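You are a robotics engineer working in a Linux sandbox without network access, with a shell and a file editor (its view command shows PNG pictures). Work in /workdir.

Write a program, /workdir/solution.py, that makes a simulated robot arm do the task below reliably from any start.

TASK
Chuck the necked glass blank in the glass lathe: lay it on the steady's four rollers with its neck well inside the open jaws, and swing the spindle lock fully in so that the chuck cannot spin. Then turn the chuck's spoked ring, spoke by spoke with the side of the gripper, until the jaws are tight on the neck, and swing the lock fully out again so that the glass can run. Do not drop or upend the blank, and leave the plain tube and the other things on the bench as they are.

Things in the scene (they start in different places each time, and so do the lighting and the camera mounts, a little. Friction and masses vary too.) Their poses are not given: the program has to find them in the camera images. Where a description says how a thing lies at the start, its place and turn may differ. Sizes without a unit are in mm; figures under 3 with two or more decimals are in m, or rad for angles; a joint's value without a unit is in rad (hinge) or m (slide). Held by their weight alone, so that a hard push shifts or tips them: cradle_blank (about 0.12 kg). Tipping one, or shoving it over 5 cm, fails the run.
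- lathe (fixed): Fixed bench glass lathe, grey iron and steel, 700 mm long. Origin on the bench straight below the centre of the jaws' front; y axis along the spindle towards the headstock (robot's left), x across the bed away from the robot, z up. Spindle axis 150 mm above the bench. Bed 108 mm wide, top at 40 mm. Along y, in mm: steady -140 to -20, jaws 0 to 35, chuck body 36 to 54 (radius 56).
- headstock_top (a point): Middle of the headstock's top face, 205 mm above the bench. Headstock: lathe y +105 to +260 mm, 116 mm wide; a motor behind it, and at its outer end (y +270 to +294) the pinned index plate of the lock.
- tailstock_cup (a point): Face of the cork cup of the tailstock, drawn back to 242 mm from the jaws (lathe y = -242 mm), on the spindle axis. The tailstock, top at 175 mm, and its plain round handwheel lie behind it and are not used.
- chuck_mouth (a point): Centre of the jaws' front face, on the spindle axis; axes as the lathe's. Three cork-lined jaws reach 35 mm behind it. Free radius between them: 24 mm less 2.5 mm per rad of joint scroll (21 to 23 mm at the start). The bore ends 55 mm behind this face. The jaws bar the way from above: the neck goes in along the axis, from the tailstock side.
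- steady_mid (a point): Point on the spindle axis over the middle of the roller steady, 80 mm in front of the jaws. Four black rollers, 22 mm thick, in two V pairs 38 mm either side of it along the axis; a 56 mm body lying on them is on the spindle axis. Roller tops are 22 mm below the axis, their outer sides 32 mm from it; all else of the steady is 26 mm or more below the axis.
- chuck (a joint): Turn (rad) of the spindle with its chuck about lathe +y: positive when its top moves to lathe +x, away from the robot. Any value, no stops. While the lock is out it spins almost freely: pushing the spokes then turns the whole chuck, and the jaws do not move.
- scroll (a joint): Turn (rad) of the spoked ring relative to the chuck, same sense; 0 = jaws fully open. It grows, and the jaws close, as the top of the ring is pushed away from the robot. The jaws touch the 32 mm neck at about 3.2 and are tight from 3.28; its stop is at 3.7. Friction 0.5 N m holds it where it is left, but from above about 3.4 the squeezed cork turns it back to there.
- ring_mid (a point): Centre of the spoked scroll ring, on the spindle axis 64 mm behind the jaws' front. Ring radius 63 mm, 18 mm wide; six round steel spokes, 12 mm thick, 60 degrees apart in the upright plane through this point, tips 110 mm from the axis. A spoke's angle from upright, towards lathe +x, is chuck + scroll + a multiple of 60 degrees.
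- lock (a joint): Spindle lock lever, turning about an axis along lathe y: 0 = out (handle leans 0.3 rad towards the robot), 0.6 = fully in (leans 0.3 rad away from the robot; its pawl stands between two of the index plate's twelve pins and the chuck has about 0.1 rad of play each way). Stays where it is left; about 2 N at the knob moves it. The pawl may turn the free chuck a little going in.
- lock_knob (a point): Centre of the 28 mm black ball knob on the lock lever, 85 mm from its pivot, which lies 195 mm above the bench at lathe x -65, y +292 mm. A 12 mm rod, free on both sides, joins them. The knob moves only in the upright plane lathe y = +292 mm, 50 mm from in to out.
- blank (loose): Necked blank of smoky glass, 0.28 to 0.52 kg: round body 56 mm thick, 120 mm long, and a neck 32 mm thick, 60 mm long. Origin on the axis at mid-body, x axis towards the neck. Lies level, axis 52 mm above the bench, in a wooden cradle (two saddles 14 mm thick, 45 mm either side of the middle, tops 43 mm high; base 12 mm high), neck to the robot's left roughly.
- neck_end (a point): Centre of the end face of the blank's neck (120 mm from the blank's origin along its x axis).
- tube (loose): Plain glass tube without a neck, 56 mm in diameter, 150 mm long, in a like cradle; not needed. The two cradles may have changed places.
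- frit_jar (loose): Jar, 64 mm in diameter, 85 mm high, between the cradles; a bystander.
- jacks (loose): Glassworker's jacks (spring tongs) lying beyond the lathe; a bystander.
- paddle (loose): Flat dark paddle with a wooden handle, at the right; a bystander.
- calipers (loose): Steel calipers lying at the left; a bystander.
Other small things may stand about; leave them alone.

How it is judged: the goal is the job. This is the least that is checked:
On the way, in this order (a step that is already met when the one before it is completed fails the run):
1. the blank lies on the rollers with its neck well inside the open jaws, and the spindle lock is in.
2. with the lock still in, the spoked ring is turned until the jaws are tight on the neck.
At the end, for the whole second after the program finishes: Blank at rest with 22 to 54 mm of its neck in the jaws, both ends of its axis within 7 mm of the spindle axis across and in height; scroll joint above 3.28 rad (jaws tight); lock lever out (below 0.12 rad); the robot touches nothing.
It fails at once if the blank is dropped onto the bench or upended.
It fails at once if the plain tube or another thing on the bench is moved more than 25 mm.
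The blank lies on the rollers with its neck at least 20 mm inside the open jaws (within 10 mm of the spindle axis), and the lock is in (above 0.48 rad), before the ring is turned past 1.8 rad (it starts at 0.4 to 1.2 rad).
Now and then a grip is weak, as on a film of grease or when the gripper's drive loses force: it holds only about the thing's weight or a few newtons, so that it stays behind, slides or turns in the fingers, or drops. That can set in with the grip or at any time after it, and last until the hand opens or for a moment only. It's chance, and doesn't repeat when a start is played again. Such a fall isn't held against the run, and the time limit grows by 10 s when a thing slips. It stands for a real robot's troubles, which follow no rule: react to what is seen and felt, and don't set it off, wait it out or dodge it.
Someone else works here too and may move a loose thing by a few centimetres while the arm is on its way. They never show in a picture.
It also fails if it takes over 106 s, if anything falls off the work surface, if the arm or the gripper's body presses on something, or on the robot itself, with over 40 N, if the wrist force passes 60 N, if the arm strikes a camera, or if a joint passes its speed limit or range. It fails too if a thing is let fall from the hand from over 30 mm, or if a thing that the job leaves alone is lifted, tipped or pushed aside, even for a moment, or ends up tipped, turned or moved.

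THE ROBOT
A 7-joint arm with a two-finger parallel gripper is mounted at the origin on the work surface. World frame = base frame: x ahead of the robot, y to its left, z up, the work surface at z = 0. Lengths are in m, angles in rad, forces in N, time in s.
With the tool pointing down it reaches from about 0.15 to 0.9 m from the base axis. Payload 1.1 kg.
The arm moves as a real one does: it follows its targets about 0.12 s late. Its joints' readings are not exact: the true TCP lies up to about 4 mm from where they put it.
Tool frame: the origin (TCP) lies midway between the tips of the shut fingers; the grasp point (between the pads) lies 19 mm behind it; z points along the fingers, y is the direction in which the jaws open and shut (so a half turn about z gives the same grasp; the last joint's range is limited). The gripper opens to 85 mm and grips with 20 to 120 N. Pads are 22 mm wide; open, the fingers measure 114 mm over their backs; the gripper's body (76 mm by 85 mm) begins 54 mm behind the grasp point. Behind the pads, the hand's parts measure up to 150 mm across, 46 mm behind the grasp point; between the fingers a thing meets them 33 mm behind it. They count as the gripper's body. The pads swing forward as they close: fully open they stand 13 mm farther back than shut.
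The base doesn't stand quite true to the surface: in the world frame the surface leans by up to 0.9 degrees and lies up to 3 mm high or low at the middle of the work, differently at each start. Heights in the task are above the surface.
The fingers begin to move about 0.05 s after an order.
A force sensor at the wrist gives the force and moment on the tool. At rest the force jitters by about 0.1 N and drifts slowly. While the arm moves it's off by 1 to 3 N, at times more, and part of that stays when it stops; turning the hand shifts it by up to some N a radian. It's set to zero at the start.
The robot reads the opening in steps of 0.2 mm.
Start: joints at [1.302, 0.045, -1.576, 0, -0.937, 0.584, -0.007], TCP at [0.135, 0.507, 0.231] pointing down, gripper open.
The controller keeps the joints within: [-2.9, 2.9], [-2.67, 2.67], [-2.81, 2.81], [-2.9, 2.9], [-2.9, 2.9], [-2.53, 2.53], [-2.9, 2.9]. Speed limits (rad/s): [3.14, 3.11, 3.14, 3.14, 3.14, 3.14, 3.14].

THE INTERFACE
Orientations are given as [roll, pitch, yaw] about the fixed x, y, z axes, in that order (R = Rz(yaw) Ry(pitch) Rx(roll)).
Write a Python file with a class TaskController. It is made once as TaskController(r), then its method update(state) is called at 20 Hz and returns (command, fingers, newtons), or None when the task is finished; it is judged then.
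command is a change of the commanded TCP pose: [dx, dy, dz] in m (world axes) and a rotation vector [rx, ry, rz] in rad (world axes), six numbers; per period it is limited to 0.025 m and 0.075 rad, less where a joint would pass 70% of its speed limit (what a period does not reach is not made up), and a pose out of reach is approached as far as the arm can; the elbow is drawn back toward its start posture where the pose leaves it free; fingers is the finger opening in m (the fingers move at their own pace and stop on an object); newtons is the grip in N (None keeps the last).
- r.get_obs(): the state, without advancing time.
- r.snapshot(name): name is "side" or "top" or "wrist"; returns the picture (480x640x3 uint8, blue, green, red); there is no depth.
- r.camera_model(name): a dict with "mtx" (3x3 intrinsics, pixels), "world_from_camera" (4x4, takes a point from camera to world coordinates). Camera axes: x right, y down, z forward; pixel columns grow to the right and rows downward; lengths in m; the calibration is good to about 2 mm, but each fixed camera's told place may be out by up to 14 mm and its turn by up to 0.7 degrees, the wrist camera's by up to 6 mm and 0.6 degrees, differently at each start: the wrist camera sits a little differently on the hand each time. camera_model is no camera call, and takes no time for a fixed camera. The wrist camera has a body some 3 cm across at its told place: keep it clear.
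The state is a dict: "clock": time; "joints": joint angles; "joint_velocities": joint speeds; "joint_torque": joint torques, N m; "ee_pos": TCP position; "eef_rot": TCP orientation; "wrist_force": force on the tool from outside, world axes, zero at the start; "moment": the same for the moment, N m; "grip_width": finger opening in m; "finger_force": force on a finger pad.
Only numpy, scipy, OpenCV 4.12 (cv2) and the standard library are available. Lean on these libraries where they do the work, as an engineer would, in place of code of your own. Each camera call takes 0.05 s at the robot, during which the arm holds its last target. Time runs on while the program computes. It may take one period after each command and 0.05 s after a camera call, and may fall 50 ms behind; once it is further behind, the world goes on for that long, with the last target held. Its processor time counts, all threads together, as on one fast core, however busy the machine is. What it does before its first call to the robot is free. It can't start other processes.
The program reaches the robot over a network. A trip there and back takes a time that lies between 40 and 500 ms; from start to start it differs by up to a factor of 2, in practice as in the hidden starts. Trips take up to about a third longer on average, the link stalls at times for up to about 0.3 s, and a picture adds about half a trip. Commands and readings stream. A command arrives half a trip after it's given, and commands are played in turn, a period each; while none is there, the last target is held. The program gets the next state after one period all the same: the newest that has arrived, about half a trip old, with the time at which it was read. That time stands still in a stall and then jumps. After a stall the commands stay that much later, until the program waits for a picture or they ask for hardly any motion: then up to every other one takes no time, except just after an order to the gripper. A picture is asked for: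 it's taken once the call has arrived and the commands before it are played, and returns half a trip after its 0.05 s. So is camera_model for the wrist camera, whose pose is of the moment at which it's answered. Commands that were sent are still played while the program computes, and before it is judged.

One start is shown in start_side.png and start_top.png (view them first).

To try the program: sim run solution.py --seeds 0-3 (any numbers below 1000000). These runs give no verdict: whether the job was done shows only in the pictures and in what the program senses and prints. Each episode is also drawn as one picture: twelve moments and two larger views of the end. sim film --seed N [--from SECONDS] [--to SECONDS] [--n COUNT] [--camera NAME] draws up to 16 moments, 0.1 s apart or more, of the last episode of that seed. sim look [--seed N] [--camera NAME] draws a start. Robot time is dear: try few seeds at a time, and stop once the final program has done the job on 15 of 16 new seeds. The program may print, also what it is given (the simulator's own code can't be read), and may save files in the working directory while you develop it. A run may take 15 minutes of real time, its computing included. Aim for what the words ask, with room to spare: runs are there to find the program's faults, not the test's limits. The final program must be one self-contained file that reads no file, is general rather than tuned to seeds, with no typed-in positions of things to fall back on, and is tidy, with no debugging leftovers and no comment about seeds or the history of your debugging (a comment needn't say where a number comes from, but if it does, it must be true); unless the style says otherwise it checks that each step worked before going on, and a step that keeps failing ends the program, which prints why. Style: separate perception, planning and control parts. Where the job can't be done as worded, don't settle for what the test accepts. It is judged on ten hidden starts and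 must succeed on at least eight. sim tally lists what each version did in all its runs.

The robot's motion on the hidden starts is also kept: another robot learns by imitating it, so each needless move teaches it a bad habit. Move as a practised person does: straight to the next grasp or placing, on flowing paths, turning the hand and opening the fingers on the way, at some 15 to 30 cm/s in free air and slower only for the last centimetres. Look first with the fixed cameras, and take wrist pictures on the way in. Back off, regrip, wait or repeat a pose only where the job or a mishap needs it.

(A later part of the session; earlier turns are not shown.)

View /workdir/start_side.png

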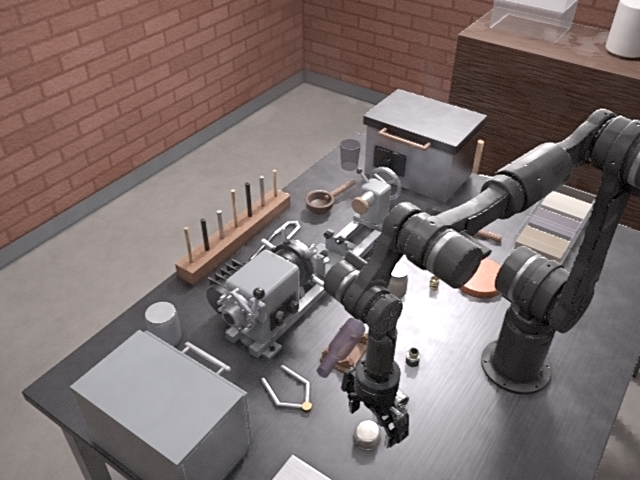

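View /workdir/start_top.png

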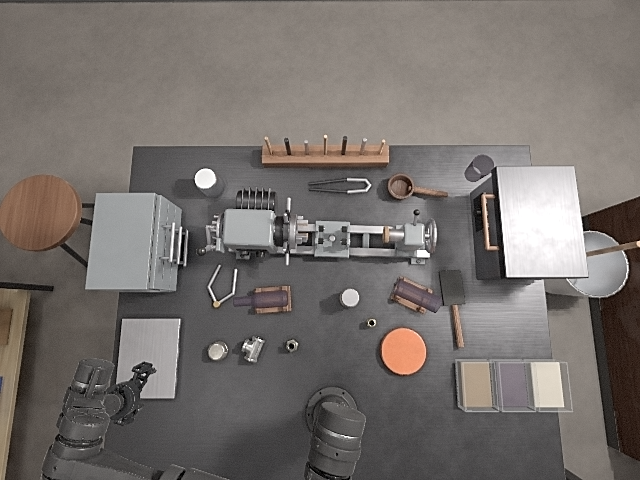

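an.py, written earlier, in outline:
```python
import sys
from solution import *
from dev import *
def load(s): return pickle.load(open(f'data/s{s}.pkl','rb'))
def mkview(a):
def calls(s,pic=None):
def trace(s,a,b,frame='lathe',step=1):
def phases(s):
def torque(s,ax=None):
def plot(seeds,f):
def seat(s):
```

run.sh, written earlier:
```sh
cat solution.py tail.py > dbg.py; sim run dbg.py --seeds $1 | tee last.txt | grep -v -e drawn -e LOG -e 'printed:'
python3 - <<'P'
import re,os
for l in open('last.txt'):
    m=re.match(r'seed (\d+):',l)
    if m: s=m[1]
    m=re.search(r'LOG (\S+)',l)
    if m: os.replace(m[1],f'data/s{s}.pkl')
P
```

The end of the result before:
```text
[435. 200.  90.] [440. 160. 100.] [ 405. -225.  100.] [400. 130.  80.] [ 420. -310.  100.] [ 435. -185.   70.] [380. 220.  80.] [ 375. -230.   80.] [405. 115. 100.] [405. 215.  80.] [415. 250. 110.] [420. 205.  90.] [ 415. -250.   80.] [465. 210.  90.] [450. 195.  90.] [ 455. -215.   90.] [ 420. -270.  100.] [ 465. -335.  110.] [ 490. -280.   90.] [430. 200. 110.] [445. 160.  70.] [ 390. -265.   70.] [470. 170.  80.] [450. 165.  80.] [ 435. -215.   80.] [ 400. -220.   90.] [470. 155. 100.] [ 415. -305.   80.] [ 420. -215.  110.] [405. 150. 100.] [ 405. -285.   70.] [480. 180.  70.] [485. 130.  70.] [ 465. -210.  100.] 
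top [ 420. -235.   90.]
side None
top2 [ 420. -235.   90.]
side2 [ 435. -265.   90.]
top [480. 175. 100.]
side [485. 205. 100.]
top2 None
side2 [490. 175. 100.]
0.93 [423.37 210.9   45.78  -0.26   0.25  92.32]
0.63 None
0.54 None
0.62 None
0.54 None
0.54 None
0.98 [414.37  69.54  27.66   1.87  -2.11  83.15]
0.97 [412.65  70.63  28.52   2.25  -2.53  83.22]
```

```bash
cd /workdir; echo "pick_up 1.3 1.6 0.07" > inject.txt; sh run.sh 29; echo "insert 1.35 5 0.058" > inject.txt; sed -i 's/< *float(t1): out/<float(t1) and (where!="insert" or "insert" in str(names)): out/' tail.py; sh run.sh 30; echo "pick_up 1.0 1.1 0.0555" > inject.txt; sh run.sh 28; rm inject.txt; python3 -c "
from an import *
for s in(29,30,28): calls(s,'a%d.png'%s);phases(s)"
```

```text
seed 29: ran (39.64 s, 1.22 s of it while the program computed)
  peaks (forces smoothed over 0.04 s; joint_speed as a share of its limit): {'wrist_N': 20.05, 'joint_speed': 0.47}
    Mishap: the blank slipped out of the fingers.
    Done: the blank is chucked and the lock is out.
1 run
seed 30: ran (44.36 s, 1.49 s of it while the program computed)
  peaks (forces smoothed over 0.04 s; joint_speed as a share of its limit): {'wrist_N': 26.12, 'joint_speed': 0.24}
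    Mishap: the blank, held as it was, could not be put into the jaws.
    Done: the blank is chucked and the lock is out.
1 run
seed 28: ran (29.08 s, 0.55 s of it while the program computed)
  peaks (forces smoothed over 0.04 s; joint_speed as a share of its limit): {'wrist_N': 19.15, 'joint_speed': 0.36}
    Done: the blank is chucked and the lock is out.
1 run
survey_lathe [586.41  25.1  150.     0.     0.    -0.92] 0 0.11
survey_blank [420. 205.  52.   0.   0.  90.] 0 0.22
wrist_mount [  83.01   19.65 -139.89  -14.13  -14.05   89.43] 0 0.07
locate_knob 2.9 [507.79 329.31 272.4   -0.     0.    -0.92] delta [ 6.62 10.91 -3.81 -0.    0.    0.  ] 0.78 0.03
locate_lying_blank 7.8 [423.36 210.9   45.82  -0.28   0.27  92.29] delta [-4.9   3.44 -2.38 -0.01  0.35  2.29] 1 0.09
survey_blank [420.  75.  40.   0.   0.  80.] 0 0.23
locate_lying_blank 14.5 [414.61  69.68  27.51   1.76  -1.97  83.41] delta [ -6.18   4.39 -12.49   0.07  -2.41   3.42] 1 0.28
locate_lying_blank 15.8 [412.68  70.38  28.42   2.15  -2.41  83.44] delta [ 0.52  2.    0.89  0.   -0.55  0.04] 1 0.29
locate_held_blank 19.5 [ 490.32 -102.89  208.27    5.92    6.59   89.23] delta [-2.   -1.11 -7.12 -0.    0.64  0.21] 0.86 0.02
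locate_steady 19.5 [583.99  31.41 149.61  -0.1   -0.05  -1.55] delta [-9.14 -4.63  3.42 -0.1  -0.05 -0.63] 0.76 0.05
locate_held_blank 22.1 [582.35 -48.   149.27   6.17   5.94  88.22] delta [-0.06  0.01 -0.72  0.   -0.06 -0.09] 0.76 0.01
locate_spokes 24.1 [588.46  96.69 149.06   0.11  25.54  -1.68] delta [ 2.7   1.37 -0.44 -0.13 25.59 -0.13] 0.82 0.06
0.0 find_lock:848 | 2.9 wrist_view:814 | 3.0 swing_lock:892 | 5.5 swing_lock:895 | 5.6 approach_blank:932 | 7.8 wrist_view:814 | 7.9 pick_up:948 | 9.2 pick_up:952 | 9.4 pick_up:954 | 11.5 find_again:1007 | 11.8 find_again:1016 | 12.3 approach_blank:932 | 14.4 wrist_view:814 | 14.5 approach_blank:932 | 15.7 wrist_view:814 | 15.8 pick_up:948 | 17.3 pick_up:952 | 17.5 pick_up:954 | 19.5 wrist_view:814 | 19.6 insert:992 | 22.1 wrist_view:814 | 22.2 insert:1000 | 22.5 find_spoke:1040 | 24.1 wrist_view:814 | 24.2 push_spokes:1074 | 30.5 settle:732 | 30.7 push_spokes:1074 | 34.2 settle:732 | 34.4 settle:733 | 34.4 swing_lock:892 | 37.3 swing_lock:895 | 37.5 unlock_spindle:872 | 38.2 
survey_lathe [632.35  37.71 150.     0.     0.     2.59] 0 0.13
survey_blank [ 415. -250.   52.    0.    0.   80.] 0 0.23
wrist_mount [  83.22   19.61 -145.12  -14.29  -13.95   89.38] 0 0.07
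locate_knob 3.2 [547.69 340.35 270.66   0.     0.     2.59] delta [19.24 14.16 -5.55  0.    0.   -0.  ] 0.97 0.03
locate_lying_blank 9.4 [ 425.31 -238.02   47.61    0.05   -0.06   78.09] delta [-4.42  7.62  1.16 -0.   -0.07 -1.91] 1 0.08
locate_held_blank 12.8 [556.77 -91.72 213.61   0.22  -0.2   92.53] delta [-0.59  0.03  0.19 -0.   -0.11 -0.01] 0.88 0.01
locate_steady 12.8 [641.33  48.43 148.61  -0.04  -0.01   1.25] delta [-9.78 -3.86  4.15 -0.04 -0.01 -1.34] 0.8 0.04
locate_held_blank 15.3 [644.3  -64.04 149.58  -6.21   5.64  89.94] delta [-32.91  -0.31   1.03  -0.12   7.57  -1.17] 0.9 0.12
locate_held_blank 17.8 [ 545.7  -124.61  222.15   -8.47    8.21   91.02] delta [-30.15   0.07   3.8    0.    10.64   0.05] 0.98 0.12
locate_lying_blank 21.7 [ 425.46 -237.78   47.88    0.16   -0.2    77.31] delta [ 0.26 -0.1   0.27 -0.   -0.17 -0.78] 1 0.22
locate_lying_blank 22.5 [ 426.25 -237.58   47.72    0.08   -0.1    77.33] delta [ 0.37 -0.73 -0.15  0.    0.12  0.02] 1 0.23
locate_held_blank 26.0 [543.72 -95.21 217.57   0.13  -0.1   91.24] delta [-1.56  0.05 -0.13  0.   -0.13  0.02] 0.88 0.01
locate_steady 26.0 [641.25  48.14 149.45  -0.15  -0.11   0.9 ] delta [-0.09 -0.29  0.84 -0.11 -0.09 -0.35] 0.78 0.04
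locate_held_blank 28.7 [642.55 -31.35 149.79  -0.16  -0.21  90.81] delta [-0.01  0.01  0.39  0.   -0.11 -0.11] 0.66 0.12
locate_spokes 30.8 [642.59 113.87 149.14  -0.07 -10.14   1.01] delta [  2.38   1.7   -0.14  -0.   -10.03   0.1 ] 0.88 0.06
0.0 find_lock:848 | 3.1 wrist_view:814 | 3.2 swing_lock:892 | 5.8 swing_lock:895 | 5.9 approach_blank:932 | 9.4 wrist_view:814 | 9.4 pick_up:948 | 10.7 pick_up:952 | 10.9 pick_up:954 | 12.7 wrist_view:814 | 12.8 insert:992 | 15.3 wrist_view:814 | 15.4 lay_in:984 | 17.7 wrist_view:814 | 17.9 lay_in:985 | 20.4 find_again:1007 | 20.7 find_again:1012 | 21.6 wrist_view:814 | 21.8 approach_blank:932 | 22.5 wrist_view:814 | 22.6 pick_up:948 | 24.0 pick_up:952 | 24.2 pick_up:954 | 26.0 wrist_view:814 | 26.1 insert:992 | 28.6 wrist_view:814 | 28.7 insert:1000 | 29.2 find_spoke:1040 | 30.8 wrist_view:814 | 30.9 push_spokes:1074 | 35.6 settle:732 | 35.8 push_spokes:1074 | 38.6 settle:732 | 38.8 settle:733 | 39.0 swing_lock:892 | 41.7 swing_lock:895 | 42.2 unlock_spindle:872 | 42.9 
survey_lathe [644.27  85.43 150.     0.     0.    -4.04] 0 0.11
survey_blank [415. 250.  52.   0.   0. 110.] 0 0.2
wrist_mount [  77.28   22.9  -145.23  -14.03  -14.16   89.15] 0 0.06
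locate_knob 3.0 [578.05 368.12 276.52  -0.     0.    -4.04] delta [  4.16 -14.67   0.31  -0.     0.     0.  ] 0.98 0.02
locate_lying_blank 8.2 [419.7  240.53  49.51   0.03  -0.02 113.33] delta [ 4.59 -3.35 -2.8   0.   -0.03  3.33] 1 0.08
locate_held_blank 12.2 [536.58 -62.77 219.67   0.7   -0.75  85.98] delta [-1.77  0.05 -0.36 -0.   -0.81  0.02] 0.85 0.01
locate_steady 12.2 [645.53  71.93 151.82  -0.03  -0.25  -4.18] delta [-1.95  1.29  1.51 -0.03 -0.25 -0.15] 0.77 0.04
locate_held_blank 14.8 [639.6   -7.45 150.54  -0.09  -0.31  85.67] delta [-0.07  0.14  0.7   0.   -0.1  -0.17] 0.78 0.01
locate_spokes 16.8 [651.28 135.25 151.78   0.76  18.21  -4.02] delta [ 1.11 -0.43 -0.01  0.12 18.48  0.14] 0.87 0.07
0.0 find_lock:848 | 3.0 wrist_view:814 | 3.1 swing_lock:892 | 5.6 swing_lock:895 | 5.8 approach_blank:932 | 8.2 wrist_view:814 | 8.3 pick_up:948 | 9.6 pick_up:952 | 9.8 pick_up:954 | 12.2 wrist_view:814 | 12.3 insert:992 | 14.8 wrist_view:814 | 14.9 insert:1000 | 15.2 find_spoke:1040 | 16.8 wrist_view:814 | 16.9 push_spokes:1074 | 23.6 settle:732 | 23.8 settle:733 | 23.9 swing_lock:892 | 26.7 swing_lock:895 | 26.9 unlock_spindle:872 | 27.7
```

```bash
cd /workdir; python3 -c "
from an import *
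trace(29,17.2,19.5)" | cut -c1-120
```

View /workdir/a30.png

```text
17.22 [-171.7   43.8 -137.8] [-173.1   43.5 -126.6] F [1.5 0.2 0.2] M [-0.03  0.09 -0.  ] 85.0 0 pick_up:948
17.27 [-171.7   43.8 -137.8] [-172.7   43.7 -130.8] F [1.6 1.2 0.3] M [-0.03  0.09  0.  ] 85.0 0 pick_up:952
17.32 [-171.7   43.8 -137.8] [-172.5   43.7 -134.1] F [ 0.9  0.6 -0.3] M [-0.01  0.09  0.01] 85.0 0 pick_up:952
17.37 [-171.7   43.8 -137.8] [-172.5   43.7 -136.2] F [0.4 0.3 0.2] M [-0.02  0.11  0.01] 85.0 0 pick_up:952
17.42 [-171.7   43.8 -137.8] [-172.3   43.7 -137.1] F [ 0.  -0.3 -0.4] M [-0.02  0.1   0.  ] 85.0 0 pick_up:952
17.48 [-171.7   43.8 -137.4] [-171.8   43.8 -137.2] F [-0.1 -0.2  0.3] M [-0.02  0.09 -0.  ] 78.4 0 pick_up:954
17.52 [-171.9   43.8 -136. ] [-171.6   43.9 -137.2] F [-0.   0.   0.5] M [-0.04  0.07  0.01] 71.6 0 pick_up:954
17.57 [-172.4   43.6 -133.1] [-171.5   43.9 -137.2] F [-0.2  0.   0.3] M [-0.02  0.08  0.01] 64.6 0 pick_up:954
17.62 [-173.1   43.4 -128.3] [-171.5   43.9 -137.2] F [-0.3 -0.1  0.2] M [-0.01  0.1  -0.01] 58.7 0 pick_up:954
17.68 [-174.    43.2 -121.9] [-170.5   44.1 -136.8] F [-0.1 -0.2 17.3] M [-0.   -0.39  0.29] 54.3 70 pick_up:954
17.71 [-175.    42.9 -114.6] [-170.2   44.1 -136.8] F [ 0.2  0.1 14.3] M [ 0.04 -0.41  0.29] 54.3 71 pick_up:954
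17.77 [-176.1   42.6 -107.2] [-170.5   44.1 -136.4] F [ 0.2 -0.2 -4.9] M [-0.08  0.16 -0.01] 54.1 74 pick_up:954
17.82 [-177.3   42.4  -99.8] [-172.2   43.8 -135. ] F [ 0.6  0.1 -5.2] M [-0.04  0.15  0.01] 54.1 74 pick_up:954
17.86 [-178.6   42.3  -92.4] [-174.2   43.4 -133.2] F [ 0.1 -0.5 -5. ] M [-0.06  0.18 -0.01] 54.1 74 pick_up:954
17.93 [-179.9   42.2  -85.1] [-178.1   42.7 -127.1] F [-0.5 -0.6 -5.3] M [-0.09  0.28  0.  ] 54.1 74 pick_up:954
17.97 [-181.4   42.2  -77.6] [-179.1   42.5 -121.3] F [-0.8  0.  -5.5] M [-0.08  0.28  0.  ] 54.1 74 pick_up:954
18.02 [-183.    42.3  -69.6] [-178.9   42.6 -111.7] F [ 1.2  0.8 -3.4] M [-0.07  0.18 -0.01] 54.1 74 pick_up:954
18.06 [-185.    42.4  -60.3] [-178.7   42.7 -106. ] F [ 0.4  0.8 -4.1] M [-0.07  0.15  0.  ] 54.1 74 pick_up:954
18.12 [-187.3   42.6  -49.3] [-179.2   42.7  -95.3] F [-0.   0.2 -4.1] M [-0.06  0.16  0.  ] 54.1 74 pick_up:954
18.18 [-189.7   42.5  -37.4] [-180.4   42.5  -87.8] F [-0.8 -0.3 -2.8] M [-0.05  0.21 -0.  ] 55.0 39 pick_up:954
18.23 [-192.    41.5  -25.5] [-181.1   42.4  -81.4] F [-0.6 -0.8 -4.6] M [-0.06  0.17 -0.  ] 55.2 30 pick_up:954
18.27 [-193.8   38.7  -14.2] [-182.    42.5  -76.4] F [-0.3 -0.7 -4.5] M [-0.05  0.14 -0.01] 55.2 27 pick_up:954
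18.32 [-195.    33.8   -3.8] [-184.8   42.6  -68.5] F [-0.2  0.6 -6.2] M [-0.07  0.25 -0.01] 53.7 78 pick_up:954
18.36 [-195.4   26.6    5. ] [-186.5   42.7  -62.8] F [-1.3  0.7 -4.2] M [-0.07  0.23  0.  ] 53.7 78 pick_up:954
18.42 [-195.1   17.6   11.8] [-189.1   42.9  -51. ] F [ 0.3  1.3 -3.7] M [-0.05  0.22  0.01] 53.7 78 pick_up:954
18.47 [-194.1    7.5   16.8] [-191.1   42.8  -39.5] F [-0.1  2.  -3.8] M [-0.06  0.2  -0.01] 53.7 78 pick_up:954
18.52 [-192.7   -3.8   20.6] [-193.2   41.9  -25.6] F [ 0.8  0.8 -4.6] M [0.05 0.22 0.02] 53.7 78 pick_up:954
18.57 [-191.1  -15.8   24.1] [-194.4   39.   -14.2] F [ 1.1 -0.6 -2.2] M [0.08 0.22 0.01] 53.7 78 pick_up:954
18.62 [-189.1  -28.3   27.6] [-195.1   33.7   -3.8] F [ 0.2  1.6 -1. ] M [0.05 0.21 0.02] 53.7 78 pick_up:954
18.68 [-186.1  -40.7   31. ] [-195.1   26.5    5. ] F [-0.   0.3 -1.8] M [0.03 0.2  0.01] 53.7 78 pick_up:954
18.72 [-181.7  -53.    34.2] [-194.6   19.3   11.1] F [-0.7  0.9 -5.2] M [ 0.01  0.22 -0.  ] 53.7 78 pick_up:954
18.76 [-175.7  -64.7   37.1] [-193.7   11.2   16.6] F [ 1.3  0.5 -4.2] M [ 0.01  0.18 -0.  ] 53.7 78 pick_up:954
18.82 [-168.1  -75.7   39.5] [-192.    -1.5   22.6] F [-0.5 -0.5 -3.3] M [0.02 0.15 0.01] 53.7 78 pick_up:954
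18.86 [-159.   -85.8   41.6] [-190.7  -11.3   26. ] F [ 0.7 -0.5 -2.2] M [-0.03  0.14 -0.01] 53.7 78 pick_up:954
18.93 [-148.6  -94.8   43.1] [-188.   -26.9   30.7] F [-1.7 -1.9 -4.2] M [-0.05  0.16  0.01] 53.7 78 pick_up:954
18.98 [-137.4 -102.6   44.2] [-184.8  -38.4   33.9] F [-2.4 -0.2 -4. ] M [-0.01  0.15 -0.  ] 53.7 78 pick_up:954
19.02 [-126.3 -109.2   45. ] [-181.   -48.    36.5] F [-2.7  1.1 -4.6] M [-0.02  0.08 -0.01] 53.7 78 pick_up:954
19.07 [-116.4 -114.7   45.6] [-174.8  -61.5   39.8] F [-0.1  0.4 -3.6] M [-0.07  0.08  0.01] 53.7 78 pick_up:954
19.12 [-108.2 -119.1   46. ] [-168.   -72.4   42.2] F [-0.4 -1.  -3.3] M [-0.07  0.15 -0.01] 53.7 78 pick_up:954
19.17 [-101.7 -122.6   46.4] [-160.7  -80.8   43.9] F [-0.8  0.5 -3.9] M [-0.08  0.11  0.  ] 53.7 78 pick_up:954
19.22 [ -97.  -125.2   46.6] [-150.4  -89.9   45.6] F [-1.3  0.1 -3.5] M [-0.07  0.05  0.  ] 53.7 78 pick_up:954
19.27 [ -94.1 -126.7   46.8] [-137.7  -99.    47. ] F [-0.5 -1.4 -3.6] M [-0.07 -0.    0.  ] 53.7 78 pick_up:954
19.32 [ -92.7 -127.5   46.8] [-127.1 -105.6   47.7] F [ 0.2  0.5 -5.2] M [-0.08 -0.05  0.  ] 53.7 78 pick_up:954
19.38 [ -92.2 -127.8   46.9] [-117.6 -111.1   48.1] F [ 1.   0.3 -4.7] M [-0.07 -0.08 -0.  ] 53.7 78 pick_up:954
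19.42 [ -92.1 -127.8   46.9] [-110.8 -114.9   48.3] F [ 1.1  0.3 -3.6] M [-0.08 -0.09 -0.  ] 53.7 78 pick_up:954
19.48 [ -92.1 -127.8   46.9] [-103.2 -119.    48.5] F [ 0.8 -0.  -4.5] M [-0.04 -0.09 -0.  ] 53.7 78 wrist_view:814
```

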